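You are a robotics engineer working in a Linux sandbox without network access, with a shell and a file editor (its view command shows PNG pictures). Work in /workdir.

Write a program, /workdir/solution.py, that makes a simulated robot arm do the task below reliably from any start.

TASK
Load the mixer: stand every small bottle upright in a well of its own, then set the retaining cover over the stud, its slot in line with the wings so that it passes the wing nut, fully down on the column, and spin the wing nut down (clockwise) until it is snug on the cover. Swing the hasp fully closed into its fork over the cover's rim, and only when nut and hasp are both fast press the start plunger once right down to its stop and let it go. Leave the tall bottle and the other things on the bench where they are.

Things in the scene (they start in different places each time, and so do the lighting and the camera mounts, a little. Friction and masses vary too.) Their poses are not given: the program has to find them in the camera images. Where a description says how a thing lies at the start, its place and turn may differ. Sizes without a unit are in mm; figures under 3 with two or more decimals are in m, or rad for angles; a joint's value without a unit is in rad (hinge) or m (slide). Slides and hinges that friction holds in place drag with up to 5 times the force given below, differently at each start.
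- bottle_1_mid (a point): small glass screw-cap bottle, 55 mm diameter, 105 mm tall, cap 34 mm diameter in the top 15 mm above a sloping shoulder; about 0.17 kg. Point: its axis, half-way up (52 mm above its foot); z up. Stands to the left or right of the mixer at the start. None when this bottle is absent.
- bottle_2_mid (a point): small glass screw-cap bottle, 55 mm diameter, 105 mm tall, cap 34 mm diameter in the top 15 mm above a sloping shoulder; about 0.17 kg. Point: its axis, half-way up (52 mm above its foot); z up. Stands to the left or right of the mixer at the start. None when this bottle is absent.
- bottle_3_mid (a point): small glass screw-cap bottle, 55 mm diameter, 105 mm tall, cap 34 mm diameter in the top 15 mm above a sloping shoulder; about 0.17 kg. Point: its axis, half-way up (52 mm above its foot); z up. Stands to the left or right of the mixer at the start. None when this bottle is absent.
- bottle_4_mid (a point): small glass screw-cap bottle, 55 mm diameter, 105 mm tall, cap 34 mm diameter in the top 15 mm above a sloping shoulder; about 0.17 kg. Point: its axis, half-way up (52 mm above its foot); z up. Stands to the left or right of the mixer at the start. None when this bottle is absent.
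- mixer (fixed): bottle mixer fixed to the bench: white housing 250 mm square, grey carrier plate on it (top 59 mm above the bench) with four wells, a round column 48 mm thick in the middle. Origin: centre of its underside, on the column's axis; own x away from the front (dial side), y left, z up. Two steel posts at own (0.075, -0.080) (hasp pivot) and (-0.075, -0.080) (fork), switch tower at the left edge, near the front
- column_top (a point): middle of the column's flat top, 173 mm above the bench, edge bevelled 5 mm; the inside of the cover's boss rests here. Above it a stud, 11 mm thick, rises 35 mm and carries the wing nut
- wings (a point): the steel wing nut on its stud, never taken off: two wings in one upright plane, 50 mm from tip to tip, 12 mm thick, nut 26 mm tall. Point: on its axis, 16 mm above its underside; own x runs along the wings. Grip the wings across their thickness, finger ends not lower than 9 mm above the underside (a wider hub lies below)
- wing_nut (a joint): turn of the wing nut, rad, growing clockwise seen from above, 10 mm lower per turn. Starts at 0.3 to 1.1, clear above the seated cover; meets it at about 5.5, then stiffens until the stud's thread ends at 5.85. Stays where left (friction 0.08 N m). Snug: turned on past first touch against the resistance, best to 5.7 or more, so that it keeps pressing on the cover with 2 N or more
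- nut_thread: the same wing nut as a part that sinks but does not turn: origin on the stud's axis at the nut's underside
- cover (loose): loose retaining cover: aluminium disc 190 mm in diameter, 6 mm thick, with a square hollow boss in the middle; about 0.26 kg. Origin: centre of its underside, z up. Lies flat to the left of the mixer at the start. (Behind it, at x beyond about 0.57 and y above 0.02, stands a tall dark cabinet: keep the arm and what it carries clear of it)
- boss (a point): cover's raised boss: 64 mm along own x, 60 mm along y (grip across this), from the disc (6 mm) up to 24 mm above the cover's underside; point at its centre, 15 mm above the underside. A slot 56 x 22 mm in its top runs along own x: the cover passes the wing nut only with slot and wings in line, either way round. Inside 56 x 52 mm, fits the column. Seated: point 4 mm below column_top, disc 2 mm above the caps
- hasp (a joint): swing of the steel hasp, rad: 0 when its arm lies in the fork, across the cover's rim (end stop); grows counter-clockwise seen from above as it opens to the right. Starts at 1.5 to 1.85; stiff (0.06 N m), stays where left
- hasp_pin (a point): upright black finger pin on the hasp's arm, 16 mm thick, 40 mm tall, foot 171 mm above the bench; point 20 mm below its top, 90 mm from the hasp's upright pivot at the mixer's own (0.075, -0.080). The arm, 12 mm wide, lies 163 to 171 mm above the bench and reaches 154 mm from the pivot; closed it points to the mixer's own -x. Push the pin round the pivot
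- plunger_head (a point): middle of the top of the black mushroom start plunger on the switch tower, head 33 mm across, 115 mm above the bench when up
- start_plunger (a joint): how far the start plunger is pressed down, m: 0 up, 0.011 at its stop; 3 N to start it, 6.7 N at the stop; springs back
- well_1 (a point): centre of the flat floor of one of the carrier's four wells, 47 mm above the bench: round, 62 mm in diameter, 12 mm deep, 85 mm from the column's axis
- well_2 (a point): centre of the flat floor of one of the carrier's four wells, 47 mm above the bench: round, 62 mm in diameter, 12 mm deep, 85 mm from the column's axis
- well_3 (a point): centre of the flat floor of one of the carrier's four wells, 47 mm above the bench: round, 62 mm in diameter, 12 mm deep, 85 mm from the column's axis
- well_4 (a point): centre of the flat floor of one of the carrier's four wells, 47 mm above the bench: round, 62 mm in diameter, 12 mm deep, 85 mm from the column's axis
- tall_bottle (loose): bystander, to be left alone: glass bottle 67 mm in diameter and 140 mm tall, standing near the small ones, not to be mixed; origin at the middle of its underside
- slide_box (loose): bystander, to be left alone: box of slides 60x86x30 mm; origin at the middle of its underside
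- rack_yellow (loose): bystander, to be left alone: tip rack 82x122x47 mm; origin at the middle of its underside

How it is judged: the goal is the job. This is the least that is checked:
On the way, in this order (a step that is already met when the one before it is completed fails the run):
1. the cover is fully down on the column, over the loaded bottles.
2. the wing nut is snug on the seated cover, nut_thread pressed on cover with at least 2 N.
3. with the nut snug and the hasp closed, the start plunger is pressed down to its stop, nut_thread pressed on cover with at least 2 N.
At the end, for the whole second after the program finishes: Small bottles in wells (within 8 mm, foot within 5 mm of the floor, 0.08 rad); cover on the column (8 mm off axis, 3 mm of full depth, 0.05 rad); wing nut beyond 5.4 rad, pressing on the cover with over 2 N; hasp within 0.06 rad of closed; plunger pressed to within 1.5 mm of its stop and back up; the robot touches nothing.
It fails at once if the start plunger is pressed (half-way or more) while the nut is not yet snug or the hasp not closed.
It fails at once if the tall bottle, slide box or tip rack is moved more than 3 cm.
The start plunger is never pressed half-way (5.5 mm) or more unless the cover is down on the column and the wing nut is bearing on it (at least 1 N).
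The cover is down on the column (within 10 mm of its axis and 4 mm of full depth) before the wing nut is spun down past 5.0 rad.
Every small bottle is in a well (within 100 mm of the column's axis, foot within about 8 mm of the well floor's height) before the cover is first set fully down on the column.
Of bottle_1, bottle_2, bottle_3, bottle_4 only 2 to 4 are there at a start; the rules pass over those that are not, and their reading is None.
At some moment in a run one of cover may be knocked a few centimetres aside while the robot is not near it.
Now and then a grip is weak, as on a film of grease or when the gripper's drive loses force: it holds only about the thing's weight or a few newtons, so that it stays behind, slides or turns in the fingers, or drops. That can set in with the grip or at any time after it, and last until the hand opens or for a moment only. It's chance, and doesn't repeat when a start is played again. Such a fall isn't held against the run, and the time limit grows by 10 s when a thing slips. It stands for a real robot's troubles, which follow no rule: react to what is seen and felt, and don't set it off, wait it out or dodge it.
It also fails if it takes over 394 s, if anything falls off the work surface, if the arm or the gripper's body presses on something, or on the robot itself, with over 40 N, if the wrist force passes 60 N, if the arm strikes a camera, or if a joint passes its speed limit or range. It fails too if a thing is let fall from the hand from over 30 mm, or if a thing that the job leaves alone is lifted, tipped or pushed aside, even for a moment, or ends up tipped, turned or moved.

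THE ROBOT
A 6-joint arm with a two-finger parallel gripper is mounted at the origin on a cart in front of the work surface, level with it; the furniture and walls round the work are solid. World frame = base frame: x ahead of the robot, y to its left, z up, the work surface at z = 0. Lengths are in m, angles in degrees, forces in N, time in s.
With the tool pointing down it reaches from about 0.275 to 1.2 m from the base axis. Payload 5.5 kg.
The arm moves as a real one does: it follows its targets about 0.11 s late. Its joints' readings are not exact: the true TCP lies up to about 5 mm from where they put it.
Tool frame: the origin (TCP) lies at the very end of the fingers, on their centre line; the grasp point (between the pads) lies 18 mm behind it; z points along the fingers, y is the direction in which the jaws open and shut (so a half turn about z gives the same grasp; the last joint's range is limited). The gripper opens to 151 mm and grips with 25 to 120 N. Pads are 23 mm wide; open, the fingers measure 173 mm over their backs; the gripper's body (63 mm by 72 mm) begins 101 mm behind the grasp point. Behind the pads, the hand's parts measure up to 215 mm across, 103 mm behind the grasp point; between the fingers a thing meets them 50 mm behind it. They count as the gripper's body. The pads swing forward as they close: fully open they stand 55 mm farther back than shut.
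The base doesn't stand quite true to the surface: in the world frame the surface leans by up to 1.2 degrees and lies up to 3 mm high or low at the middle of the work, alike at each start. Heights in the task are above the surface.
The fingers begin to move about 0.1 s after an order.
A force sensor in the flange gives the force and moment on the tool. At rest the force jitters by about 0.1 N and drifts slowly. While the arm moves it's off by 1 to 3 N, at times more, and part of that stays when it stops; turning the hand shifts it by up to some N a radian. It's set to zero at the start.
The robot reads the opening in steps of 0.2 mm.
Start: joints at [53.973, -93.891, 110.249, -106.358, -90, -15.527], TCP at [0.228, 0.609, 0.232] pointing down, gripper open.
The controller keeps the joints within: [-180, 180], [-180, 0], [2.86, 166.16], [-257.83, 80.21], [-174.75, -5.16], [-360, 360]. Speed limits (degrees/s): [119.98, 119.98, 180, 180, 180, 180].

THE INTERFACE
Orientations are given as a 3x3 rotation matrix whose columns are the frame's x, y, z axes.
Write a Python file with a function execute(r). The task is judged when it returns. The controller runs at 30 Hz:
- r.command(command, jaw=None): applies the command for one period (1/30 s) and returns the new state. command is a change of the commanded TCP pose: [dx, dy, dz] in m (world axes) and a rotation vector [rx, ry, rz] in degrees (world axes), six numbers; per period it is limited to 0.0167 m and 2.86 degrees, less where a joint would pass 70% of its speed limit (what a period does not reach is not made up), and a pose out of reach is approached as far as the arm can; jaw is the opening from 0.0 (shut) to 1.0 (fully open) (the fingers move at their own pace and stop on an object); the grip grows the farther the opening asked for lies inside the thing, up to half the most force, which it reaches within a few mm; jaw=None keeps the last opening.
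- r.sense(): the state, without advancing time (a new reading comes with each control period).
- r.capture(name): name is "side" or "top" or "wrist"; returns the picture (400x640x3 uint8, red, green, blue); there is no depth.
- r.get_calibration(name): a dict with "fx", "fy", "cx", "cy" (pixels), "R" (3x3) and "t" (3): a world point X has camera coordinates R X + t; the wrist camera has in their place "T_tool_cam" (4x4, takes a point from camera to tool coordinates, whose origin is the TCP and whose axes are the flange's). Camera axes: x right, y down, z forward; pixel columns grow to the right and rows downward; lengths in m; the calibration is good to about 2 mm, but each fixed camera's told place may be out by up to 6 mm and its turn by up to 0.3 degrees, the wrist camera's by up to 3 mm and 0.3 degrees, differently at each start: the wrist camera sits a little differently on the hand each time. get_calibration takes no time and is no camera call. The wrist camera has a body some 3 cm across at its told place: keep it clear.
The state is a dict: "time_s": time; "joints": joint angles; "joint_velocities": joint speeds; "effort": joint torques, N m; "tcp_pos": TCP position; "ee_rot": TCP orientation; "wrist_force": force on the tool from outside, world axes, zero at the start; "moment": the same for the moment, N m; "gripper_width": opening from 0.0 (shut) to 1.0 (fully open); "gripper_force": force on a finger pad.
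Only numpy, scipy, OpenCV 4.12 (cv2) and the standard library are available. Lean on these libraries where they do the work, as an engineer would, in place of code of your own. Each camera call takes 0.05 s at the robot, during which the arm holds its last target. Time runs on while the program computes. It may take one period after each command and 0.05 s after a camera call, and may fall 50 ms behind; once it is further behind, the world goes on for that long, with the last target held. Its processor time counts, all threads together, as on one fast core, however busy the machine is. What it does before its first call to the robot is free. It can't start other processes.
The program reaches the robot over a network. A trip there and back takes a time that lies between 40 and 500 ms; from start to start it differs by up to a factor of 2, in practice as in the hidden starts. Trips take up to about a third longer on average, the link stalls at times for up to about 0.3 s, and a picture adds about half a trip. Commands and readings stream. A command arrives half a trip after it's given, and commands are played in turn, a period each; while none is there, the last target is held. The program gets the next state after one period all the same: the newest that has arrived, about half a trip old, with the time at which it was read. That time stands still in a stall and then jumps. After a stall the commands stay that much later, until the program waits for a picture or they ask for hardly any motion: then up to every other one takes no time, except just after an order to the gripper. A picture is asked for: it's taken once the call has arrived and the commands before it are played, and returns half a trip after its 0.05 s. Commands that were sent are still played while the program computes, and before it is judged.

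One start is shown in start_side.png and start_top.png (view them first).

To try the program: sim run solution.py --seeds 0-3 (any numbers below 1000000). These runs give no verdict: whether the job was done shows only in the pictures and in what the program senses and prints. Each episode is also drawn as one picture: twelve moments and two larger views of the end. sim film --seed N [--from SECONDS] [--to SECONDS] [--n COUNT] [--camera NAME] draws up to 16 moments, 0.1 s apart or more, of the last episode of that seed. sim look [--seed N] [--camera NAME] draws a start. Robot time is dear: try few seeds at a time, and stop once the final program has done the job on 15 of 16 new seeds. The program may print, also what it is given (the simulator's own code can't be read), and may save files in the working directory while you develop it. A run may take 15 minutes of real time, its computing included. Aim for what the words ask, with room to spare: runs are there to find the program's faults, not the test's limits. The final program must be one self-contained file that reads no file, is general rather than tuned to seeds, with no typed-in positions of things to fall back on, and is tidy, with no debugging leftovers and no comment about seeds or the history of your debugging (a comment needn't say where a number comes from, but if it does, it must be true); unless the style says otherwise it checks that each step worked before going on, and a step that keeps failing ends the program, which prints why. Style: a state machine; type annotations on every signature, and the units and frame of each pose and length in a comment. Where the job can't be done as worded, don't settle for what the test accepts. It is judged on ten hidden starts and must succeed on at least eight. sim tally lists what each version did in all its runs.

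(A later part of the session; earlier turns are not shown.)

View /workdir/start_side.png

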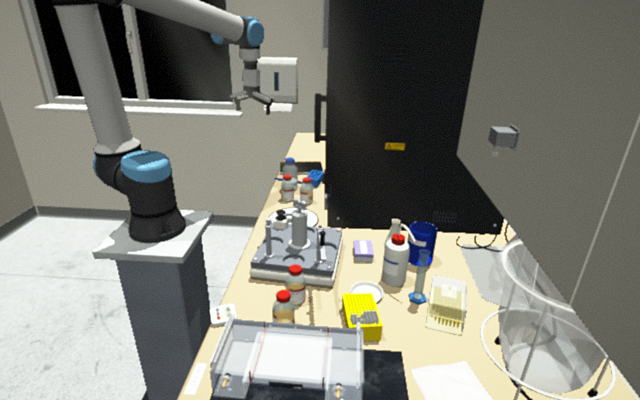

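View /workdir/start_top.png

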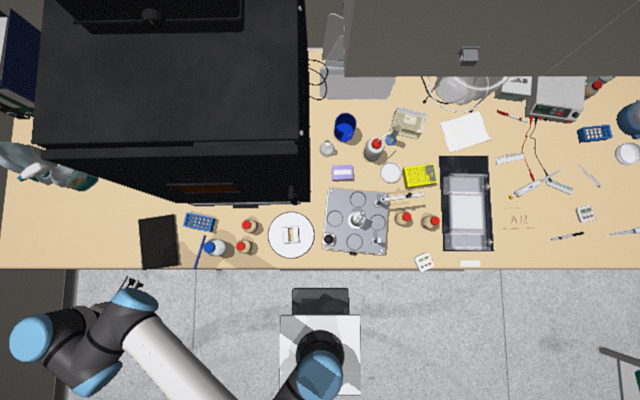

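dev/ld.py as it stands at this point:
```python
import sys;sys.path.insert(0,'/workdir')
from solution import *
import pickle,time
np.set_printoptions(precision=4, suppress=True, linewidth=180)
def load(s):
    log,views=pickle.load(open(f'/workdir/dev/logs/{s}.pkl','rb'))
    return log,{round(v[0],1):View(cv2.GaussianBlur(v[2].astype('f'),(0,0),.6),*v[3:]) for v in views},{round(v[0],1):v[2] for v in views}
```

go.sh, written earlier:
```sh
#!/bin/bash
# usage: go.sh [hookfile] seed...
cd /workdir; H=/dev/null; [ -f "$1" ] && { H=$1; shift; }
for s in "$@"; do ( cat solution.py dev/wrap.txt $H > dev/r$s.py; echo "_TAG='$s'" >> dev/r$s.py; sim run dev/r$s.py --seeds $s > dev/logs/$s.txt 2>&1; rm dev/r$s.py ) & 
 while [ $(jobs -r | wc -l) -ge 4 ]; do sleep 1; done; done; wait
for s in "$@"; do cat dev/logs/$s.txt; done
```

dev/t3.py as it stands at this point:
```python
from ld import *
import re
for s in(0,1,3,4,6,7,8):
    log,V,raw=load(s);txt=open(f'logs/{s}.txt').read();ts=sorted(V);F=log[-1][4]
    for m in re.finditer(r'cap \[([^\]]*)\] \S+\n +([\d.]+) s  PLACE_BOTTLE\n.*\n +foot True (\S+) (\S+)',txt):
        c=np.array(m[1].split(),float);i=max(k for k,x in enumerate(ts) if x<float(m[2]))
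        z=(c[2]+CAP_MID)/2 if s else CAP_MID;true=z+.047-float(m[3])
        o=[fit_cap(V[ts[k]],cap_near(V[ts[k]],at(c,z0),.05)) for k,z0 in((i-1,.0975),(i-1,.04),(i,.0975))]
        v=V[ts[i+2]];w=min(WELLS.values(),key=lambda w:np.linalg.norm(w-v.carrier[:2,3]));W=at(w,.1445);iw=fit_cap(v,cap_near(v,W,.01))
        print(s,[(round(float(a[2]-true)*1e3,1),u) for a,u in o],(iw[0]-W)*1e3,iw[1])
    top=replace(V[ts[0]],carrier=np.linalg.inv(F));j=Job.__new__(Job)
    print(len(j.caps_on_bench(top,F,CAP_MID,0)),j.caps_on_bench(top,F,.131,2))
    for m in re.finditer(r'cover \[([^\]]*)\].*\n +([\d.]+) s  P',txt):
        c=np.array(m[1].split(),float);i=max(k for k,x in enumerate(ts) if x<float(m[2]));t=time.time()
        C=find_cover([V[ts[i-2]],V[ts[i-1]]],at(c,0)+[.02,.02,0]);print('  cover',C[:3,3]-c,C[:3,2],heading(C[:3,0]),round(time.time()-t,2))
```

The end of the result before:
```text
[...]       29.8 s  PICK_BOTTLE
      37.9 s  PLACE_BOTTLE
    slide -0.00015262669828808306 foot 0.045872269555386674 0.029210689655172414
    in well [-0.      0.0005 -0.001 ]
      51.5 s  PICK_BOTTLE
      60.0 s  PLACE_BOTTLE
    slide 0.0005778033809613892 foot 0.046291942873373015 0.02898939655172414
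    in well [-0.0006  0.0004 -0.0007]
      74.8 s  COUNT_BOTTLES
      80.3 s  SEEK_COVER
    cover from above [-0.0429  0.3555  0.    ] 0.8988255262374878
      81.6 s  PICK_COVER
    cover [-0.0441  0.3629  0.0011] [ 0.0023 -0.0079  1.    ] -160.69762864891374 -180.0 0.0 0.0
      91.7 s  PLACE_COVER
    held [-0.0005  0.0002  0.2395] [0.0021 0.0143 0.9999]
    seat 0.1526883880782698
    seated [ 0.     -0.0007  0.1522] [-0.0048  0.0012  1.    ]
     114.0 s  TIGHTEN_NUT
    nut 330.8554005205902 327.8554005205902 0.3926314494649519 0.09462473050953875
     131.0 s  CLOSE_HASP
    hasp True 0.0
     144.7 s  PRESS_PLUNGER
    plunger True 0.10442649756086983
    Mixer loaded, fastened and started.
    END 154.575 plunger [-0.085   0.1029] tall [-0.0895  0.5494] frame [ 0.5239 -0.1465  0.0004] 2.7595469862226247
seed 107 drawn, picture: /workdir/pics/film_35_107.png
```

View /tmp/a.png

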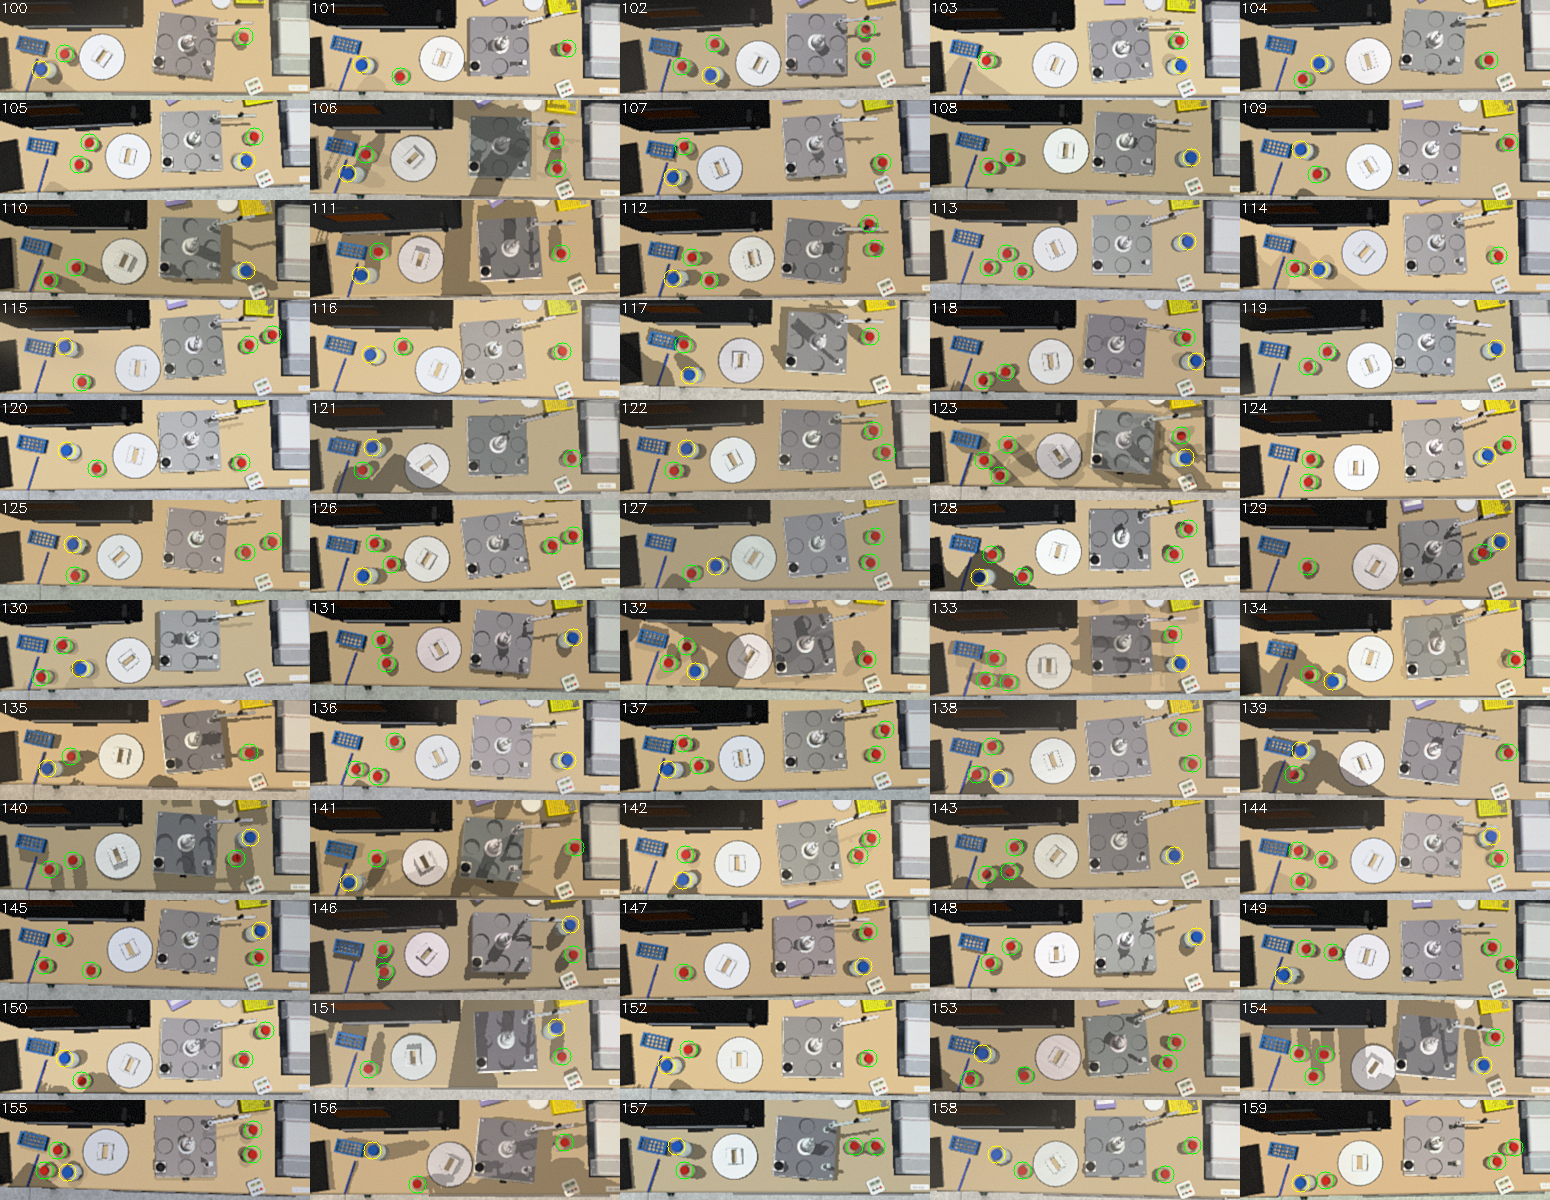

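```bash
cd /workdir/dev; cat > t6.py <<'E'
from ld import *
import re
for s in(2,5,9,10,11,12,154,102,129,107):
    log,V,raw=load(s);F=log[-1][4];tops=[replace(v,carrier=np.linalg.inv(F)) for v in V.values() if v.camera[2,3]>1]
    tl=[find_tall_bottle(t,F) for t in tops];st=[(float(a),b) for a,b in re.findall(r'([\d.]+) s  ([A-Z_]+)',open(f'logs/{s}.txt').read())]
    ev={};prev=log[0][0]
    for t,y,j,x,Fr,B in log:
        sp=np.linalg.norm(t-prev)*30;prev=t
        f=x['wrist_force']-np.r_[1,x['ee_rot'][:2,0]]@B[:,:3]
        if x['time_s']>20 and sp>.04 and np.linalg.norm(f[:2])>4.5:
            k=[b for a,b in st if a<=x['time_s']][-1];ev.setdefault(k,[]).append((round(x['time_s'],1),round(float(np.linalg.norm(f[:2])),1)))
    q=np.array([l[3]['joints'] for l in log])
    print(s,'tall moved',round(np.linalg.norm(tl[-1]-tl[0])*1e3,1),{k:(len(v),max(v,key=lambda a:a[1])) for k,v in ev.items()},'q6',q[:,5].min().round(),q[:,5].max().round(),'q3',q[:,2].max().round())
E
python3 t6.py; cd ..; sed -n '/^class Arm/,$p' solution.py | head -230
```

```bash
cd /workdir; sed -n '1,70p' solution.py; awk 'length>100{print FILENAME":"NR": "length}' solution.py | wc -l; wc -l solution.py
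```

```text
2 tall moved 0.0 {'SQUARE_NUT': (4, (24.7, 11.8)), 'COUNT_BOTTLES': (1, (98.9, 5.4)), 'PICK_COVER': (4, (105.0, 5.8)), 'PLACE_COVER': (5, (128.5, 5.9)), 'CLOSE_HASP': (12, (173.7, 5.6))} q6 -34.0 302.0 q3 143.0
5 tall moved 0.0 {'SQUARE_NUT': (4, (22.6, 12.1)), 'PICK_BOTTLE': (2, (85.3, 5.4)), 'PICK_COVER': (2, (113.2, 5.1))} q6 -35.0 302.0 q3 148.0
9 tall moved 0.0 {'SQUARE_NUT': (5, (26.2, 11.5))} q6 -44.0 294.0 q3 146.0
10 tall moved 0.0 {'SQUARE_NUT': (6, (25.4, 11.9)), 'PICK_BOTTLE': (1, (56.7, 4.7)), 'COUNT_BOTTLES': (2, (116.4, 5.6)), 'PLACE_COVER': (1, (134.3, 4.5)), 'CLOSE_HASP': (14, (181.5, 6.3))} q6 -34.0 302.0 q3 141.0
11 tall moved 0.0 {'SQUARE_NUT': (4, (23.6, 12.7)), 'PLACE_COVER': (1, (88.0, 4.9))} q6 -33.0 304.0 q3 143.0
12 tall moved 0.0 {'SQUARE_NUT': (2, (23.8, 12.1)), 'COUNT_BOTTLES': (1, (116.3, 5.2)), 'PLACE_COVER': (2, (132.8, 6.4)), 'CLOSE_HASP': (5, (173.4, 5.5))} q6 -33.0 303.0 q3 141.0
154 tall moved 0.0 {'SQUARE_NUT': (5, (26.2, 12.3)), 'WIDEN_HASP': (1, (36.8, 6.2)), 'PICK_BOTTLE': (2, (113.6, 5.3)), 'COUNT_BOTTLES': (1, (137.9, 5.1)), 'PICK_COVER': (3, (143.5, 5.7)), 'PLACE_COVER': (1, (156.3, 5.1)), 'CLOSE_HASP': (4, (202.4, 4.7))} q6 -34.0 302.0 q3 145.0
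102 tall moved 0.0 {'SQUARE_NUT': (5, (23.4, 12.5)), 'PICK_BOTTLE': (1, (103.4, 4.8)), 'COUNT_BOTTLES': (1, (127.2, 4.9)), 'CLOSE_HASP': (7, (189.6, 5.1))} q6 -37.0 300.0 q3 141.0
129 tall moved 0.0 {'SQUARE_NUT': (4, (23.1, 11.4))} q6 -47.0 291.0 q3 142.0
107 tall moved 0.0 {'SQUARE_NUT': (5, (24.5, 10.4)), 'PLACE_COVER': (1, (94.6, 6.2)), 'CLOSE_HASP': (4, (139.3, 4.6))} q6 -43.0 295.0 q3 140.0
class Arm:
    """Moves, grips, feels and looks, all in the working frame, over a link with delay."""

    def __init__(self, robot: Any) -> None:
        self.robot = robot
        self.state = robot.sense()
        self.frame = np.eye(4)                              # working frame's pose, world
        self.mount = np.array(robot.get_calibration("wrist")["T_tool_cam"])  # camera pose, tool
        self.sent = self.tool()                             # last commanded tool pose, world
        self.target = self.sent[:3, 3].copy()               # commanded TCP, m, working frame
        self.yaw = heading(self.sent[:3, 0])                # commanded yaw, degrees
        self.lean = np.zeros(2)                             # commanded tip: xy rotation, degrees
        self.jaw = 1.0                                      # commanded opening, 0..1
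        self.rest_readings: list[Array] = []                # yaw, force and moment, hand empty
        self.bias = np.zeros((3, 6))                        # reading = [1, cos, sin] @ bias

    def set_frame(self, frame: Array) -> None:
        """Work from now on in a frame whose pose is given in the present one."""
        self.target = transform(np.linalg.inv(frame), self.target)
        self.yaw -= heading(frame[:3, 0])
        self.frame = self.frame @ frame

    def tool(self) -> Array:
        """Measured pose of the tool, working frame."""
        measured = pose(self.state["tcp_pos"])
        measured[:3, :3] = self.state["ee_rot"]
        return np.linalg.inv(self.frame) @ measured

    def position(self) -> Array:
        """Measured TCP, m, working frame."""
        return self.tool()[:3, 3]

    def opening(self) -> float:
        """Measured opening of the jaws, m."""
        return self.state["gripper_width"] * JAW_MAX

    def holds(self) -> bool:
        """Whether something keeps the jaws from closing as far as ordered."""
        return self.opening() - self.jaw * JAW_MAX > 0.0035

    def reading(self) -> tuple[Array, Array]:
        """The terms of the force sensor's bias, which turns with the hand, and its raw reading."""
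        x_axis = self.state["ee_rot"][:, 0]
        return (np.array([1.0, x_axis[0], x_axis[1]]),
                np.append(self.state["wrist_force"], self.state["moment"]))

    def learn_bias(self) -> None:
        """Refit the force sensor's bias, with the empty hand at rest."""
        self.rest_readings.append(np.concatenate(self.reading()))
        data = np.array(self.rest_readings)
        self.bias = np.linalg.lstsq(data[:, :3], data[:, 3:], rcond=1e-2)[0]

    def wrench(self) -> Array:
        """Force (N) and moment (N m) on the tool, working frame's axes."""
        terms, raw = self.reading()
        return ((raw - terms @ self.bias).reshape(2, 3) @ self.frame[:3, :3]).ravel()

    def step(self, target: Array, yaw: float) -> None:
        """Command a TCP (m, working frame) and a yaw, at the present lean, for one period."""
        wanted = self.frame @ leaning_pose(target, yaw, self.lean) @ np.diag([1.0, -1.0, -1.0, 1.0])
        turn = Rotation.from_matrix(wanted[:3, :3] @ self.sent[:3, :3].T).as_rotvec(degrees=True)
        self.state = self.robot.command([*(wanted[:3, 3] - self.sent[:3, 3]), *turn], self.jaw)
        self.sent, self.target, self.yaw = wanted, np.array(target), yaw

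    def hold(self, seconds: float) -> Array:
        """Keep still. Returns the mean wrench of the last readings."""
        wrenches = []
        for _ in range(max(round(seconds / PERIOD), 1)):
            self.step(self.target, self.yaw)
            wrenches.append(self.wrench())
        return np.mean(wrenches[-5:], axis=0)

    def settle(self) -> None:
        """Wait until the free arm has come to rest at its target."""
        for _ in range(round(2.5 / PERIOD)):
            turn = Rotation.from_matrix(self.sent[:3, :3] @ self.state["ee_rot"].T).magnitude()
            if (np.linalg.norm(self.position() - self.target) < 0.001 and turn < 0.003
                    and np.abs(self.state["joint_velocities"]).max() < 0.4):
                return
            self.step(self.target, self.yaw)
        self.sent = self.frame @ self.tool()    # commands were cut short: go on from where it is
        self.target, self.lean = self.position(), lean_towards(-self.tool()[:3, 2])
        self.yaw = nearest_angle(heading(self.tool()[:3, 0]), self.yaw)
        raise StepFailed("the arm did not reach its target")

    def follow(self, route: Array, speed: float = 0.3, watch: Watch = None,
               lean: Vector | None = None) -> None:
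        """Go smoothly through a route (N x 4: m, working frame, and yaw) at up to speed (m/s),
        coming to a lean on the way and calling watch each period."""
        route = np.vstack([np.append(self.target, self.yaw), route])
        leans = np.linspace(self.lean, self.lean if lean is None else lean, len(route))
        route = np.hstack([route, leans])
        legs = np.diff(route, axis=0)
        times = np.append(0, np.cumsum(np.maximum(
            np.linalg.norm(legs[:, :3], axis=1) / speed,
            np.linalg.norm(legs[:, 3:] / (72, 30, 30), axis=1))))      # degrees per second
        ticks = np.linspace(0, times[-1], int(times[-1] / PERIOD) + 2)
        for time in ndimage.uniform_filter1d(np.pad(ticks, 6, mode="edge"), 13, mode="nearest")[1:]:
            point = np.array([np.interp(time, times, column) for column in route.T])
            advance, self.lean = point[:3] - self.target, point[4:]
            self.step(point[:3], point[3])
            if -self.wrench()[:3] @ advance > 20 * np.linalg.norm(advance) > 1e-4:
                self.back_off()
                raise StepFailed("the hand ran into something")
            if watch:
                watch()

    def back_off(self) -> None:
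        """Take the target back to where the hand was last read to be."""
        for target in np.linspace(self.target, self.position(), 12)[1:]:
            self.step(target, self.yaw)

    def move(self, target: Vector, yaw: float | None = None, speed: float = 0.3,
             watch: Watch = None, lean: Vector | None = None) -> None:
        """Go straight to a TCP (m, working frame), a yaw and a lean."""
        self.follow(np.append(target, self.yaw if yaw is None else yaw)[None], speed, watch, lean)

    def in_lane(self, point: Array) -> Array:
        """A point (m, working frame), drawn back if it is too near the cabinet for the hand."""
        world = transform(self.frame, point)
        if world[1] > LANE_Y[0]:
            world[0] = min(world[0], LANE_X if world[1] < LANE_Y[1] else CABINET_CORNER[0] - 0.05)
        return at(transform(np.linalg.inv(self.frame), world), point[2])

    def rise(self, z: float = TRAVEL_Z, watch: Watch = None) -> None:
        """Go up to a TCP height (m, working frame), unless already there, and stand upright."""
        z = max(z, self.target[2])
        if z > self.target[2] + 0.001 or self.lean.any():
            points = (at(self.target, min(self.target[2] + 0.03, z)), self.in_lane(at(self.target, z)))
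            self.follow(np.array([(*point, self.yaw) for point in points]), 0.25, watch, (0, 0))

    def travel(self, target: Array, yaw: float, load_radius: float = 0.0,
               watch: Watch = None) -> None:
        """Go up to a TCP's height (m, working frame) and across to it, passing the cabinet in the
        lane, with room for a load (m). The camera never swings round in front of the cabinet."""
        self.rise(target[2], watch)
        start, end = transform(self.frame, [self.target, target])
        route = []
        for y in sorted((LANE_Y[0] - load_radius, LANE_Y[1]), reverse=bool(end[1] < start[1])):
            if min(start[1], end[1]) < y < max(start[1], end[1]):
                gate = transform(np.linalg.inv(self.frame), (min(LANE_X, max(start[0], end[0])), y, 0))
                route.append((*at(gate, target[2]), yaw if end[1] > start[1] else self.yaw))
        self.follow(np.array(route + [(*target, yaw)]), watch=watch)

    def order_jaw(self, opening: float) -> None:
        """Order an opening (m), which the fingers reach during the next moves."""
        self.jaw = float(np.clip(opening / JAW_MAX, 0, 1))

    def set_jaw(self, opening: float) -> float:
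        """Order an opening (m), wait for the fingers to stop, and return the opening reached."""
        self.order_jaw(opening)
        first = self.opening()
        for _ in range(14):
            before, then = self.opening(), self.state["time_s"]
            self.hold(0.13)
            still = abs(self.opening() - before) < 3e-4 and self.state["time_s"] > then + 0.08
            if abs(self.opening() - opening) < 6e-4 or (still and abs(before - first) > 0.002):
                break
        return self.opening()

    def grip(self, width: float, thing: str) -> Callable[[], None]:
        """Close firmly on a thing of a width (m), and return a check that it is still held. The
        pads swing forward as they give, so the hand backs off in step."""
        self.settle()
        start, axis = self.target, leaning_pose((0, 0, 0), 0, self.lean)[:3, 2]
        self.set_jaw(width + 0.004)
        for opening in np.linspace(width + 0.004, width - PAD_GIVE, 12):
            self.order_jaw(opening)
            self.step(start + max(finger_setback(width) - finger_setback(opening), 0) * axis, self.yaw)
        self.order_jaw(width - 0.012)
        for _ in range(round(1.5 / PERIOD)):
            self.step(self.target, self.yaw)
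            if self.state["gripper_force"] > 50 and self.holds():
                break
        else:
            raise StepFailed(f"no firm grip on the {thing}")

        def watch() -> None:
            if not -PAD_GIVE - 0.0032 < self.opening() - width < 0.002:
                raise StepFailed(f"the {thing} has slipped")

        watch()
        return watch

    def pinch(self, width: float, force: float) -> Callable[[], None]:
        """Close on a thing of about a width (m) until a pad feels a light force (N). Returns the
        regulator that keeps it so, to be called each period."""
        def regulate() -> None:
            lack = np.clip(force - self.state["gripper_force"], -force, force)
            self.order_jaw(self.jaw * JAW_MAX - 7e-5 * lack * PERIOD)

        self.set_jaw(width + 0.003)
        self.order_jaw(width)
        for _ in range(round(12 / PERIOD)):
            regulate()
            self.step(self.target, self.yaw)
            if 0.8 < self.state["gripper_force"] / force < 1.2:
                return regulate
        raise StepFailed("no light hold could be found")

    def press(self, along: Array, distance: float, force: float, lead: float = 0.0006) -> bool:
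        """Feel along a direction (working frame) for up to distance (m); True if it met force (N).
        The arm is stiff, so the target never leads the last reading by more than lead (m): that
        bounds the force however late the readings are."""
        self.settle()
        zero = self.hold(0.17)
        start, goal, hits = self.target, 0.0, 0
        for _ in range(round((3 + 1.5 * distance / lead) / PERIOD)):
            reached = (self.position() - start) @ along
            hits = hits + 1 if (zero - self.wrench())[:3] @ along > force else 0
            if hits >= 2:
                self.step(start + reached * along, self.yaw)
                return True
            if reached > distance - 2e-4:
                return False
            goal = max(goal, min(goal + lead / 6, reached + lead, distance))
            self.step(start + goal * along, self.yaw)
        raise StepFailed("the hand makes no headway")

    def look(self, name: str = "wrist") -> View:
        """Take a picture once the arm is at rest."""
        self.settle()
        image = cv2.GaussianBlur(self.robot.capture(name).astype(np.float32), (0, 0), 0.6)
        self.state = self.robot.sense()
        told = self.robot.get_calibration(name)
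        if name == "wrist":
            carrier, mount = self.tool(), self.mount
        else:
            carrier, mount = np.linalg.inv(self.frame), pose(-told["R"].T @ told["t"])
            mount[:3, :3] = told["R"].T
```

```text
"""Load the bottle mixer, fasten its cover and start it.

Units: m, degrees, N, N m, s, pixels (px), unless a comment says otherwise.
Frames:
  world  the robot's base frame.
  bench  the mixer's own frame (origin under the column, z normal to the bench). It is the
         working frame; until the survey has found the mixer, it coincides with the world.
  tool   origin at the TCP, z along the fingers, y across the jaws, camera on the +x side.
A pose is a 4x4 matrix. The hand's yaw is the heading of tool x in the bench frame. It is never
wrapped, and stays within about -360..0 so that the last joint keeps inside its range.
"""
from __future__ import annotations

from collections import Counter
from dataclasses import dataclass, replace
from enum import Enum, auto
from typing import Any, Callable, Sequence

import cv2
import numpy as np
from scipy import ndimage, sparse
from scipy.optimize import least_squares
from scipy.sparse.csgraph import dijkstra
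from scipy.spatial.distance import cdist
from scipy.spatial.transform import Rotation

Array = np.ndarray
Vector = Sequence[float] | Array
Watch = Callable[[], None] | None       # a check that raises StepFailed

# Mixer; m, bench frame.
HOUSING_HALF, PLATE_HALF, PLATE_Z = 0.125, 0.120, 0.059
FLANGE_RADIUS, FLANGE_Z = 0.0338, 0.064
COLUMN_RADIUS, COLUMN_BEVEL_Z = 0.024, 0.168
WELL_RADIUS, WELL_FLOOR_Z = 0.031, 0.047
WELLS = {"back": np.array([0.085, 0.0]), "left": np.array([0.0, 0.085]),
         "front": np.array([-0.085, 0.0]), "right": np.array([0.0, -0.085])}
HASP_PIVOT, FORK = np.array([0.075, -0.080]), np.array([-0.075, -0.080])
HASP_LENGTH, HASP_HALF_WIDTH, HASP_Z = 0.154, 0.006, 0.171
HASP_WIDE = np.degrees(1.85)                  # degrees: the widest swing it may start with
PIN_ARM, PIN_RADIUS, PIN_TOP_Z = 0.090, 0.008, 0.211
PLUNGER_RADIUS, PLUNGER_TOP_Z, PLUNGER_STROKE = 0.0165, 0.115, 0.011
# Wing nut. Its turn is in degrees, clockwise; at turn 0 the wings lie along bench x.
NUT_PITCH = 0.010 / 360                       # m per degree
NUT_START = (np.degrees(0.3), np.degrees(1.1))
NUT_TOUCH, NUT_SNUG = np.degrees([5.5, 5.77])
WING_THICKNESS = 0.012                        # m
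NUT_TOUCH_Z = 0.178                           # m, bench: its underside on the seated cover
# Bottles and cover; m, from each thing's own axis and underside.
BOTTLE_RADIUS, BOTTLE_HEIGHT, CAP_DIAMETER, CAP_MID = 0.0275, 0.105, 0.034, 0.0975
TALL_RADIUS, TALL_CAP_DIAMETER, TALL_CAP_MID = 0.034, 0.043, 0.131
COVER_RADIUS, DISC_THICKNESS = 0.095, 0.006
RIM_RADIUS = 0.0927                           # inner edge of the cover's black rim
BOSS_HALF, SLOT_HALF, BOSS_TOP = (0.032, 0.030), (0.028, 0.011), 0.024
COVER_SEAT_Z, COVER_ON_NUT_Z = 0.154, 0.193   # m, bench: underside, seated and lying on the wings
# Surroundings; m, world frame.
CABINET_CORNER = np.array([0.57, 0.02])
HANDLE, HANDLE_RADIUS, HANDLE_Z = np.array([0.561, 0.081]), 0.012, 0.31  # on its door; lower end
LANE_X, LANE_Y = 0.465, (-0.01, 0.165)        # the hand passes the handle at this x or less
WORK_LOW, WORK_HIGH = np.array([0.28, -0.52]), np.array([0.67, 0.58])   # the area searched
# Robot.
PERIOD = 1 / 30                               # s
JAW_MAX, FINGER_LINK = 0.151, 0.080           # m
PAD_GIVE = 0.0053                             # m: how much less the jaws read at full grip
TRAVEL_Z = 0.25                               # m, bench: TCP height clear of all on the bench
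CARRY_Z = 0.076                               # m, bench: foot of a carried bottle
HOVER_Z = 0.24                                # m, bench: underside of the carried cover
CAP_GRIP = 0.0915                             # m: finger ends above a held bottle's foot
BOSS_GRIP = 0.0095                            # m: finger ends above the held cover's underside
NUT_GRIP = 0.013                              # m: finger ends above the nut's underside
14
1328 solution.py
```

```bash
cd /workdir && cp solution.py dev/pre_tidy.py && sed -n 1,480p solution.py
```

```bash
cd /workdir && sed -n 481,920p solution.py
```

```bash
cd /workdir && sed -n 921,1340p solution.py; cat dev/ed.py dev/go.sh
```

```text
"""Load the bottle mixer, fasten its cover and start it.

Units: m, degrees, N, N m, s, pixels (px), unless a comment says otherwise.
Frames:
  world  the robot's base frame.
  bench  the mixer's own frame (origin under the column, z normal to the bench). It is the
         working frame; until the survey has found the mixer, it coincides with the world.
  tool   origin at the TCP, z along the fingers, y across the jaws, camera on the +x side.
A pose is a 4x4 matrix. The hand's yaw is the heading of tool x in the bench frame. It is never
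wrapped, and stays within about -360..0 so that the last joint keeps inside its range.
"""
from __future__ import annotations

from collections import Counter
from dataclasses import dataclass, replace
from enum import Enum, auto
from typing import Any, Callable, Sequence

import cv2
import numpy as np
from scipy import ndimage, sparse
from scipy.optimize import least_squares
from scipy.sparse.csgraph import dijkstra
from scipy.spatial.distance import cdist
from scipy.spatial.transform import Rotation

Array = np.ndarray
Vector = Sequence[float] | Array
Watch = Callable[[], None] | None       # a check that raises StepFailed

# Mixer; m, bench frame.
HOUSING_HALF, PLATE_HALF, PLATE_Z = 0.125, 0.120, 0.059
FLANGE_RADIUS, FLANGE_Z = 0.0338, 0.064
COLUMN_RADIUS, COLUMN_BEVEL_Z = 0.024, 0.168
WELL_RADIUS, WELL_FLOOR_Z = 0.031, 0.047
WELLS = {"back": np.array([0.085, 0.0]), "left": np.array([0.0, 0.085]),
         "front": np.array([-0.085, 0.0]), "right": np.array([0.0, -0.085])}
HASP_PIVOT, FORK = np.array([0.075, -0.080]), np.array([-0.075, -0.080])
HASP_LENGTH, HASP_HALF_WIDTH, HASP_Z = 0.154, 0.006, 0.171
HASP_WIDE = np.degrees(1.85)                  # degrees: the widest swing it may start with
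PIN_ARM, PIN_RADIUS, PIN_TOP_Z = 0.090, 0.008, 0.211
PLUNGER_RADIUS, PLUNGER_TOP_Z, PLUNGER_STROKE = 0.0165, 0.115, 0.011
# Wing nut. Its turn is in degrees, clockwise; at turn 0 the wings lie along bench x.
NUT_PITCH = 0.010 / 360                       # m per degree
NUT_START = (np.degrees(0.3), np.degrees(1.1))
NUT_TOUCH, NUT_SNUG = np.degrees([5.5, 5.77])
WING_THICKNESS = 0.012                        # m
NUT_TOUCH_Z = 0.178                           # m, bench: its underside on the seated cover
# Bottles and cover; m, from each thing's own axis and underside.
BOTTLE_RADIUS, BOTTLE_HEIGHT, CAP_DIAMETER, CAP_MID = 0.0275, 0.105, 0.034, 0.0975
TALL_RADIUS, TALL_CAP_DIAMETER, TALL_CAP_MID = 0.034, 0.043, 0.131
COVER_RADIUS, DISC_THICKNESS = 0.095, 0.006
RIM_RADIUS = 0.0927                           # inner edge of the cover's black rim
BOSS_HALF, SLOT_HALF, BOSS_TOP = (0.032, 0.030), (0.028, 0.011), 0.024
COVER_SEAT_Z, COVER_ON_NUT_Z = 0.154, 0.193   # m, bench: underside, seated and lying on the wings
# Surroundings; m, world frame.
CABINET_CORNER = np.array([0.57, 0.02])
HANDLE, HANDLE_RADIUS, HANDLE_Z = np.array([0.561, 0.081]), 0.012, 0.31  # on its door; lower end
LANE_X, LANE_Y = 0.465, (-0.01, 0.165)        # the hand passes the handle at this x or less
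WORK_LOW, WORK_HIGH = np.array([0.28, -0.52]), np.array([0.67, 0.58])   # the area searched
# Robot.
PERIOD = 1 / 30                               # s
JAW_MAX, FINGER_LINK = 0.151, 0.080           # m
PAD_GIVE = 0.0053                             # m: how much less the jaws read at full grip
TRAVEL_Z = 0.25                               # m, bench: TCP height clear of all on the bench
CARRY_Z = 0.076                               # m, bench: foot of a carried bottle
HOVER_Z = 0.24                                # m, bench: underside of the carried cover
CAP_GRIP = 0.0915                             # m: finger ends above a held bottle's foot
BOSS_GRIP = 0.0095                            # m: finger ends above the held cover's underside
NUT_GRIP = 0.013                              # m: finger ends above the nut's underside
CAP_OPENING, NUT_OPENING, BOSS_OPENING = 0.056, 0.056, 0.078    # m: jaws on the way in and out
MAX_TRIES, TIME_LIMIT = 5, 394.0              # failures of one state in a row; s
UP, DOWN = np.array([0.0, 0.0, 1.0]), np.array([0.0, 0.0, -1.0])


class StepFailed(Exception):
    """A step's own check showed that it did not work."""


# ------------------------------------------------------------------------------------ geometry

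def pose(position: Vector, rotvec: Vector = (0.0, 0.0, 0.0)) -> Array:
    """Pose from a position (m) and a rotation vector (rad)."""
    matrix = np.eye(4)
    matrix[:3, :3] = Rotation.from_rotvec(rotvec).as_matrix()
    matrix[:3, 3] = position
    return matrix


def flat_pose(position: Vector, yaw: float) -> Array:
    """Level pose from a position (m) and a heading (degrees)."""
    return pose(position, np.radians(yaw) * UP)


def leaning_pose(position: Vector, yaw: float, lean: Vector) -> Array:
    """A level pose (m, degrees), tipped about its origin by a rotation vector (xy, degrees)."""
    return pose(position, at(np.radians(lean), 0)) @ flat_pose((0, 0, 0), yaw)


def lean_towards(axis: Array) -> Array:
    """The rotation vector (xy, degrees) that tips the vertical onto a unit axis."""
    return Rotation.align_vectors(axis, UP)[0].as_rotvec(degrees=True)[:2]


def transform(matrix: Array, points: Vector) -> Array:
    """Points (m) given in a frame, expressed in the frame in which its pose is given."""
    return np.asarray(points) @ matrix[:3, :3].T + matrix[:3, 3]


def heading(vector: Vector) -> float:
    """Direction of a vector's xy part, degrees."""
    return float(np.degrees(np.arctan2(vector[1], vector[0])))


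def direction(angle: float) -> Array:
    """Level unit vector with the given heading (degrees)."""
    return np.array([np.cos(np.radians(angle)), np.sin(np.radians(angle)), 0.0])


def nearest_angle(angle: float, near: float, period: float = 360.0) -> float:
    """The angle plus whole periods that lies nearest to another; degrees."""
    return angle + period * round((near - angle) / period)


def at(xy: Vector, z: float) -> Array:
    """The point at height z (m) over xy (m), in the same frame."""
    return np.array([xy[0], xy[1], z])


def finger_setback(opening: float) -> float:
    """How far (m) the finger ends stand behind the TCP at an opening (m)."""
    return FINGER_LINK - float(np.sqrt(FINGER_LINK ** 2 - (opening / 2) ** 2))


def held_setback(width: float) -> float:
    """How far (m) the finger ends stand behind the TCP when they grip a thing of a width (m)."""
    return finger_setback(width - PAD_GIVE)


def housing_gap(xy: Array) -> Array:
    """Distance (m) of points (xy, m, bench) from the mixer's housing; 0 inside it."""
    return np.linalg.norm(np.maximum(np.abs(xy) - HOUSING_HALF, 0), axis=-1)


def nut_underside(turn: float) -> float:
    """Height (m, bench) of the nut's underside at a turn (degrees)."""
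    return NUT_TOUCH_Z + (NUT_TOUCH - turn) * NUT_PITCH


def is_seated(cover: Array) -> bool:
    """Whether a cover at this pose (bench) is level and fully down on the column."""
    return bool(np.linalg.norm(cover[:2, 3]) < 0.006 and cover[2, 3] < COVER_SEAT_Z + 0.002
                and np.linalg.norm(cover[:2, 2]) < 0.04)


def hasp_point(swing: float, radius: float) -> Array:
    """The point (xy, m, bench) on the hasp's arm at a radius (m) and a swing (degrees)."""
    return HASP_PIVOT - radius * direction(swing)[:2]


# An outline is an N x 6 array: edge points (m) and their level outward normals.

def circle(centre: Vector, radius: float, count: int = 48) -> Array:
    """Outline of a level circle; m, in the frame of its centre."""
    normals = np.array([direction(a) for a in np.arange(count) * 360 / count])
    return np.hstack([np.asarray(centre) + radius * normals, normals])


def rectangle(half: Vector, z: float, spacing: float) -> Array:
    """Outline of a level rectangle about the z axis, without its corners; m."""
    rows = []
    for sign in (1, -1):
        rows += [(sign * half[0], y, z, sign, 0, 0)
                 for y in np.linspace(-0.9, 0.9, int(2 * half[1] / spacing)) * half[1]]
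        rows += [(x, sign * half[1], z, 0, sign, 0)
                 for x in np.linspace(-0.9, 0.9, int(2 * half[0] / spacing)) * half[0]]
    return np.array(rows)


def placed(matrix: Array, outline: Array) -> Array:
    """An outline moved to a pose."""
    return np.hstack([transform(matrix, outline[:, :3]), outline[:, 3:] @ matrix[:3, :3].T])


# Outlines in each thing's own frame.
PLATE = rectangle((PLATE_HALF, PLATE_HALF), PLATE_Z, 0.006)
MIXER_TOP = np.vstack([PLATE] + [circle(at(xy, PLATE_Z), WELL_RADIUS) for xy in WELLS.values()])
MIXER_EDGES = np.vstack([PLATE, circle(FLANGE_Z * UP, FLANGE_RADIUS),
                         circle(COLUMN_BEVEL_Z * UP, COLUMN_RADIUS)])
COVER_RIM = circle(DISC_THICKNESS * UP, RIM_RADIUS, 120)
COVER_SLOT = rectangle(SLOT_HALF, BOSS_TOP, 0.002)
COVER_BOSS = rectangle(BOSS_HALF, BOSS_TOP, 0.004)
LYING_BOTTLE = np.array(                      # origin at the cap's centre, x away from the foot
    [(x, side * BOTTLE_RADIUS, 0, 0, side, 0) for side in (1, -1)
     for x in np.linspace(-0.094, -0.034, 24)]
    + [(-CAP_MID, y, 0, -1, 0, 0) for y in np.linspace(-0.024, 0.024, 12)])
HASP_EDGES = np.array([(x, side * HASP_HALF_WIDTH, HASP_Z, 0, side, 0) for side in (1, -1)
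                       for x in np.linspace(0.02, HASP_LENGTH - 0.004, 50)])


# -------------------------------------------------------------------------------------- vision

@dataclass(frozen=True)
class View:
    """A picture, and the camera that took it."""
    image: Array        # float32 RGB
    focal: Array        # px
    centre: Array       # px
    carrier: Array      # pose of the tool (or of the world, for a fixed camera), working frame
    mount: Array        # pose of the camera in the carrier's frame

    @property
    def camera(self) -> Array:
        """Pose of the camera, working frame."""
        return self.carrier @ self.mount

    def project(self, points: Vector) -> Array:
        """Pixels of points (m, working frame)."""
        local = transform(np.linalg.inv(self.camera), points)
        return local[..., :2] / local[..., 2:] * self.focal + self.centre

    def ray(self, pixel: Array) -> Array:
        """Unit vector along which a pixel looks, working frame."""
        ray = self.camera[:3, :3] @ np.append((pixel - self.centre) / self.focal, 1.0)
        return ray / np.linalg.norm(ray)

    def on_plane(self, pixel: Array, z: float) -> Array:
        """The point (m, working frame) seen in a pixel, if it lies at height z (m)."""
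        origin, ray = self.camera[:3, 3], self.ray(pixel)
        return origin + ray * (z - origin[2]) / ray[2]

    def sample(self, pixels: Array) -> Array:
        """Colours at a two-dimensional array of pixels."""
        return cv2.remap(self.image, pixels.astype(np.float32), None, cv2.INTER_CUBIC,
                         borderMode=cv2.BORDER_REPLICATE)

    def shows(self, pixels: Array) -> Array:
        """Which pixels lie inside the picture."""
        return np.all((pixels > 3) & (pixels < np.array(self.image.shape[1::-1]) - 4), axis=-1)

    def outline(self, outline: Array) -> tuple[Array, Array]:
        """An outline's pixels and its outward unit normals in the picture."""
        pixels = self.project(outline[:, :3])
        along = self.project(outline[:, :3] + 1e-4 * np.cross(UP, outline[:, 3:])) - pixels
        normals = np.column_stack([-along[:, 1], along[:, 0]])
        return pixels, normals / np.linalg.norm(normals, axis=1, keepdims=True)


def grid(low: Vector, high: Vector, z: float, cell: float) -> Array:
    """Level grid of points (m), indexed [x, y], from one corner (xy) to the other."""
    x, y = np.meshgrid(np.arange(low[0], high[0], cell), np.arange(low[1], high[1], cell),
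                       indexing="ij")
    return np.dstack([x, y, np.full_like(x, z)])


def edge_field(image: Array) -> Array:
    """Edge directions as doubled-angle vectors, of length near 1 on every clear edge."""
    logarithm = np.log(np.maximum(image, 0) + 20)
    first, second = (cv2.Sobel(logarithm, cv2.CV_32F, *order) / 8 for order in ((1, 0), (0, 1)))
    a, b, c = ((u * v).mean(axis=2) for u, v in ((first, first), (second, second), (first, second)))
    return np.dstack([a - b, 2 * c]) / (a + b + 0.025 ** 2)[..., None]


def doubled(normals: Array) -> Array:
    """Unit normals as doubled-angle vectors, in which their sign is lost."""
    return np.column_stack([normals[:, 0] ** 2 - normals[:, 1] ** 2,
                            2 * normals[:, 0] * normals[:, 1]])


def edge_support(field: Array, pixels: Array, normals: Array) -> float:
    """How well (up to 1) the edges of a picture follow a curve given by pixels and normals."""
    found = cv2.remap(field, pixels[None].astype(np.float32), None, cv2.INTER_LINEAR)[0]
    return float((found * doubled(normals)).sum(axis=1).mean())


def match_outline(view: View, outline: Array, base_z: float, low: Vector, high: Vector,
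                  yaws: Vector, cell: float) -> tuple[Array, float]:
    """Best pose (working frame) of a level outline whose origin lies at height base_z between
    two corners (xy, m), and its support."""
    half = int(np.linalg.norm(outline[:, :2], axis=1).max() / cell) + 3
    points = grid(np.asarray(low) - half * cell, np.asarray(high) + half * cell,
                  base_z + outline[0, 2], cell)
    field = cv2.GaussianBlur(edge_field(view.sample(view.project(points))), (0, 0), 0.8)
    best = (-1.0, np.eye(4))
    for yaw in yaws:
        turned = placed(flat_pose((0, 0, 0), yaw), outline)
        template = np.zeros((2 * half + 1, 2 * half + 1, 2), np.float32)
        rows, columns = np.round(turned[:, :2] / cell).astype(int).T + half
        np.add.at(template, (rows, columns), doubled(turned[:, [4, 3]]) / len(outline))
        _, score, _, (column, row) = cv2.minMaxLoc(cv2.matchTemplate(field, template, cv2.TM_CCORR))
        if score > best[0]:
            best = (score, flat_pose(at(points[row + half, column + half], base_z), yaw))
    return best[1], best[0]


def snap(view: View, outline: Array, reach: float, polarity: Array) -> tuple[Array, Array, Array]:
    """Search up to reach (px) across an outline for its edge. Polarity, per point, is -1 where
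    the outside is darker, +1 where it is brighter and 0 where it may be either.
    Returns the edge pixels, the normals, and which points found an edge."""
    pixels, normals = view.outline(outline)
    steps = np.arange(-reach - 1, reach + 1.1, 0.5)
    profile = view.sample(pixels[:, None] + normals[:, None] * steps[:, None])
    slope, steps = profile[:, 2:] - profile[:, :-2], steps[1:-1]
    strength = np.where(polarity[:, None] == 0, np.linalg.norm(slope, axis=2),
                        polarity[:, None] * slope.sum(axis=2))
    before, here, after = strength[:, :-2], strength[:, 1:-1], strength[:, 2:]
    peaks = np.where((here >= before) & (here > after) & (here > 7), here, 0)
    pick = np.arange(len(pixels)), (peaks * np.exp(-(steps[1:-1] / reach) ** 2)).argmax(axis=1)
    curvature = np.minimum(before + after - 2 * here, -1e-6)[pick]
    shift = steps[1:-1][pick[1]] + np.clip(0.25 * (before - after)[pick] / curvature, -0.5, 0.5)
    return pixels + normals * shift[:, None], normals, (peaks[pick] > 0) & view.shows(pixels)


def fit_outline(scene: Callable[[Array], tuple[list[View], Array]], start: Array, spread: Array,
                reaches: Vector, polarity: Array) -> tuple[Array, Array]:
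    """Adjust parameters, known to about +-spread, until the outline that scene makes of them lies
    on the edges in its views. Returns them, and how often each point is on an edge (0..1)."""
    x = start
    for reach in reaches:
        views, outline = scene(x)
        edges = [snap(view, outline, reach, polarity) for view in views]

        def misfit(trial: Array) -> Array:
            """Distances to the edges, px, views by points."""
            moved_views, moved = scene(trial)
            return np.array([((view.project(moved[:, :3]) - pixels) * normals).sum(axis=1) * found
                             for view, (pixels, normals, found) in zip(moved_views, edges)])

        x = least_squares(lambda v: np.append(misfit(v), 0.5 * (v - start) / spread), x,
                          loss="cauchy", f_scale=reach / 4, x_scale=spread, max_nfev=12).x
    on_edge = (np.abs(misfit(x)) < 1.0) & np.array([found for _, _, found in edges])
    return x, on_edge.mean(axis=0)


def find_mixer(top: View) -> Array:
    """Rough pose of the mixer (world) in the top picture."""
    found, support = match_outline(top, MIXER_TOP, 0.0, WORK_LOW, WORK_HIGH,
                                   np.arange(-30, 31, 2), 0.003)
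    if support < 0.2:
        raise StepFailed("the mixer is not to be seen from above")
    return found


def fit_mixer(views: list[View], rough: Array) -> tuple[Array, Array]:
    """The mixer's pose (working frame) and the wrist camera's true mount (tool frame), fitted
    together to wrist views taken at several yaws."""
    def scene(x: Array) -> tuple[list[View], Array]:
        mount = pose(x[6:9], x[9:]) @ views[0].mount
        return ([replace(view, mount=mount) for view in views],
                placed(rough @ pose(x[:3], x[3:6]), MIXER_EDGES))

    spread = np.array([0.02] * 3 + [0.04] * 3 + [0.004, 0.004, 1e-5] + [0.008] * 3)  # m and rad
    x, on_edge = fit_outline(scene, np.zeros(12), spread, (10, 6, 3, 2, 2),
                             np.zeros(len(MIXER_EDGES)))
    if on_edge[:len(PLATE)].mean() < 0.6:
        raise StepFailed("the mixer's outline does not fit the wrist pictures")
    return rough @ pose(x[:3], x[3:6]), scene(x)[0][0].mount


def find_plunger(views: list[View]) -> Array:
    """The plunger's head (xy, m, bench): the disc on the plate's front left quarter that is black
    from every side."""
    cell = 0.001
    points = grid((-0.14, 0.04), (-0.02, 0.16), PLUNGER_TOP_Z - 0.005, cell)
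    brightest = np.max([view.sample(view.project(points)).mean(axis=2) for view in views], axis=0)
    black = brightest < 0.45 * np.median(brightest)
    depth = ndimage.distance_transform_edt(ndimage.binary_fill_holes(black)) * cell
    if not 0.7 < depth.max() / PLUNGER_RADIUS < 1.3:
        raise StepFailed("the start plunger is not to be seen")
    return points[depth > 0.7 * depth.max()].mean(axis=0)[:2]


def measure_hasp(views: list[View]) -> float:
    """Swing of the hasp, degrees."""
    swings = np.arange(-6, 120, 0.5)
    support = np.zeros(len(swings))
    for view in views:
        field = edge_field(view.image)
        for i, swing in enumerate(swings):
            arm = placed(flat_pose(at(HASP_PIVOT, 0), 180 + swing), HASP_EDGES)
            support[i] += edge_support(field, *view.outline(arm)) / len(views)
    if support.max() < 0.15:
        raise StepFailed("the hasp is not to be seen")
    return float(swings[ndimage.gaussian_filter1d(support, 1).argmax()])


def measure_nut(views: list[View], low: float, high: float) -> float:
    """Turn of the nut (degrees, between low and high), from the silhouettes of its wings."""
    wing_arm, wing_z, semi_axes = 0.0155, 0.016, np.diag([0.0095, 0.006, 0.010])  # m, nut frame
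    ring = circle((0, 0, 0), 1.0, 36)[:, :2]
    turns = np.arange(low, high, 1.0)
    support = np.zeros(len(turns))
    for view in views:
        field = edge_field(view.image)
        for i, turn in enumerate(turns):
            for side in (0, 180):
                wing = flat_pose((0, 0, nut_underside(turn) + wing_z), side - turn)
                centre = view.project(transform(wing, (wing_arm, 0, 0)))
                axes = view.project(transform(wing, semi_axes + (wing_arm, 0, 0))) - centre
                shape = np.linalg.cholesky(axes.T @ axes)
                normals = ring @ np.linalg.inv(shape)
                normals /= np.linalg.norm(normals, axis=1, keepdims=True)
                support[i] += edge_support(field, centre + ring @ shape.T, normals)
    return float(turns[ndimage.gaussian_filter1d(support, 2).argmax()])


def red_caps(view: View, z: float) -> list[Array]:
    """Centres (m, working frame) of the cap-sized red patches, taken to be at height z (m)."""
    red, other = view.image[..., 0], view.image[..., 1:].max(axis=2)
    size = view.focal[0] * CAP_DIAMETER / (view.camera[2, 3] - z)      # px
    kernel = cv2.getStructuringElement(cv2.MORPH_ELLIPSE, (2 * int(size / 7) + 1,) * 2)
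    mask = cv2.morphologyEx((red - other > 0.27 * red + 5).astype(np.uint8), cv2.MORPH_OPEN, kernel)
    _, _, stats, centres = cv2.connectedComponentsWithStats(mask)
    areas = stats[:, cv2.CC_STAT_AREA] / size ** 2
    caps: list[Array] = []
    for i in np.argsort(-areas):
        cap = view.on_plane(centres[i], z)
        if 0.22 < areas[i] < 3.0 and all(np.linalg.norm(cap - c) > CAP_DIAMETER for c in caps):
            caps.append(cap)
    return caps


def in_work_area(points: Array) -> Array:
    """Which points (m, world) lie over the free part of the bench."""
    xy = points[..., :2]
    return (np.all((xy > WORK_LOW) & (xy < WORK_HIGH), axis=-1)
            & ~np.all(xy > CABINET_CORNER + 0.02, axis=-1))


def find_small_bottles(top: View, bench: Array) -> list[Array]:
    """Cap centres (m, bench), nearest to the mixer first, as if all bottles stood on the bench.
    The bench frame's pose is given in the world."""
    caps = [cap for cap in red_caps(top, CAP_MID) if in_work_area(transform(bench, cap))]
    return sorted(caps, key=lambda cap: np.linalg.norm(cap[:2]))


def find_tall_bottle(top: View, bench: Array) -> Array:
    """The tall bottle's axis (xy, m, bench), under the bluest disc of its cap's size. The bench
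    frame's pose is given in the world."""
    cell = 0.002
    world = grid(WORK_LOW, WORK_HIGH, 0.0, cell)
    points = transform(np.linalg.inv(bench), world)
    points[..., 2] = TALL_CAP_MID
    colours = top.sample(top.project(points))
    blueness = np.maximum(colours[..., 2] - colours[..., :2].max(axis=2), 0) / (colours[..., 2] + 30)
    disc = cv2.getStructuringElement(cv2.MORPH_ELLIPSE, (int(TALL_CAP_DIAMETER / cell),) * 2)
    score = cv2.filter2D(blueness, -1, disc / disc.sum()) * in_work_area(world)
    if score.max() < 0.1:
        raise StepFailed("the tall bottle is not to be seen from above")
    return points[np.unravel_index(score.argmax(), score.shape)][:2]


def cap_near(view: View, expected: Array, radius: float) -> Array:
    """The red cap seen within radius (m) of an expected centre, taken to be as high; m, bench."""
    caps = [cap for cap in red_caps(view, expected[2]) if np.linalg.norm(cap - expected) < radius]
    if not caps:
        raise StepFailed("a bottle is not where it was expected")
    return min(caps, key=lambda cap: np.linalg.norm(cap - expected))


def fit_cap(view: View, rough: Array) -> tuple[Array, bool]:
    """Centre (m, bench) of an upright cap near a rough one, its distance told by its apparent
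    size, and whether the outline is indeed that of an upright cap."""
    ring = circle((0, 0, 0), CAP_DIAMETER / 2)
    ring[:, 2] = np.where(ring[:, 3:] @ (view.camera[:3, 3] - rough) > 0, -0.006, 0.006)
    centre, on_edge = fit_outline(lambda x: ([view], placed(pose(x), ring)), rough,
                                  np.full(3, 0.05), (4, 3, 2), np.zeros(len(ring)))
    return centre, bool(on_edge.mean() > 0.8 and centre[2] > CAP_MID - 0.015)


def find_fallen_bottle(views: list[View], rough: Array) -> tuple[Array, float, float]:
    """A bottle that lies or leans with the edge of its foot on the bench or the plate: its cap's
    centre (m, bench), triangulated near a rough one, and its axis' heading and slope (degrees)."""
    pixels = [view.project(cap_near(view, rough, 0.05)) for view in views]
    cap = least_squares(lambda point: np.concatenate(
        [view.project(point) - pixel for view, pixel in zip(views, pixels)]), rough).x
    fields = [edge_field(view.image) for view in views]
    trials = []
    for ground in (0.0, PLATE_Z):
        sine = (cap[2] - ground) / np.hypot(CAP_MID, BOTTLE_RADIUS)
```

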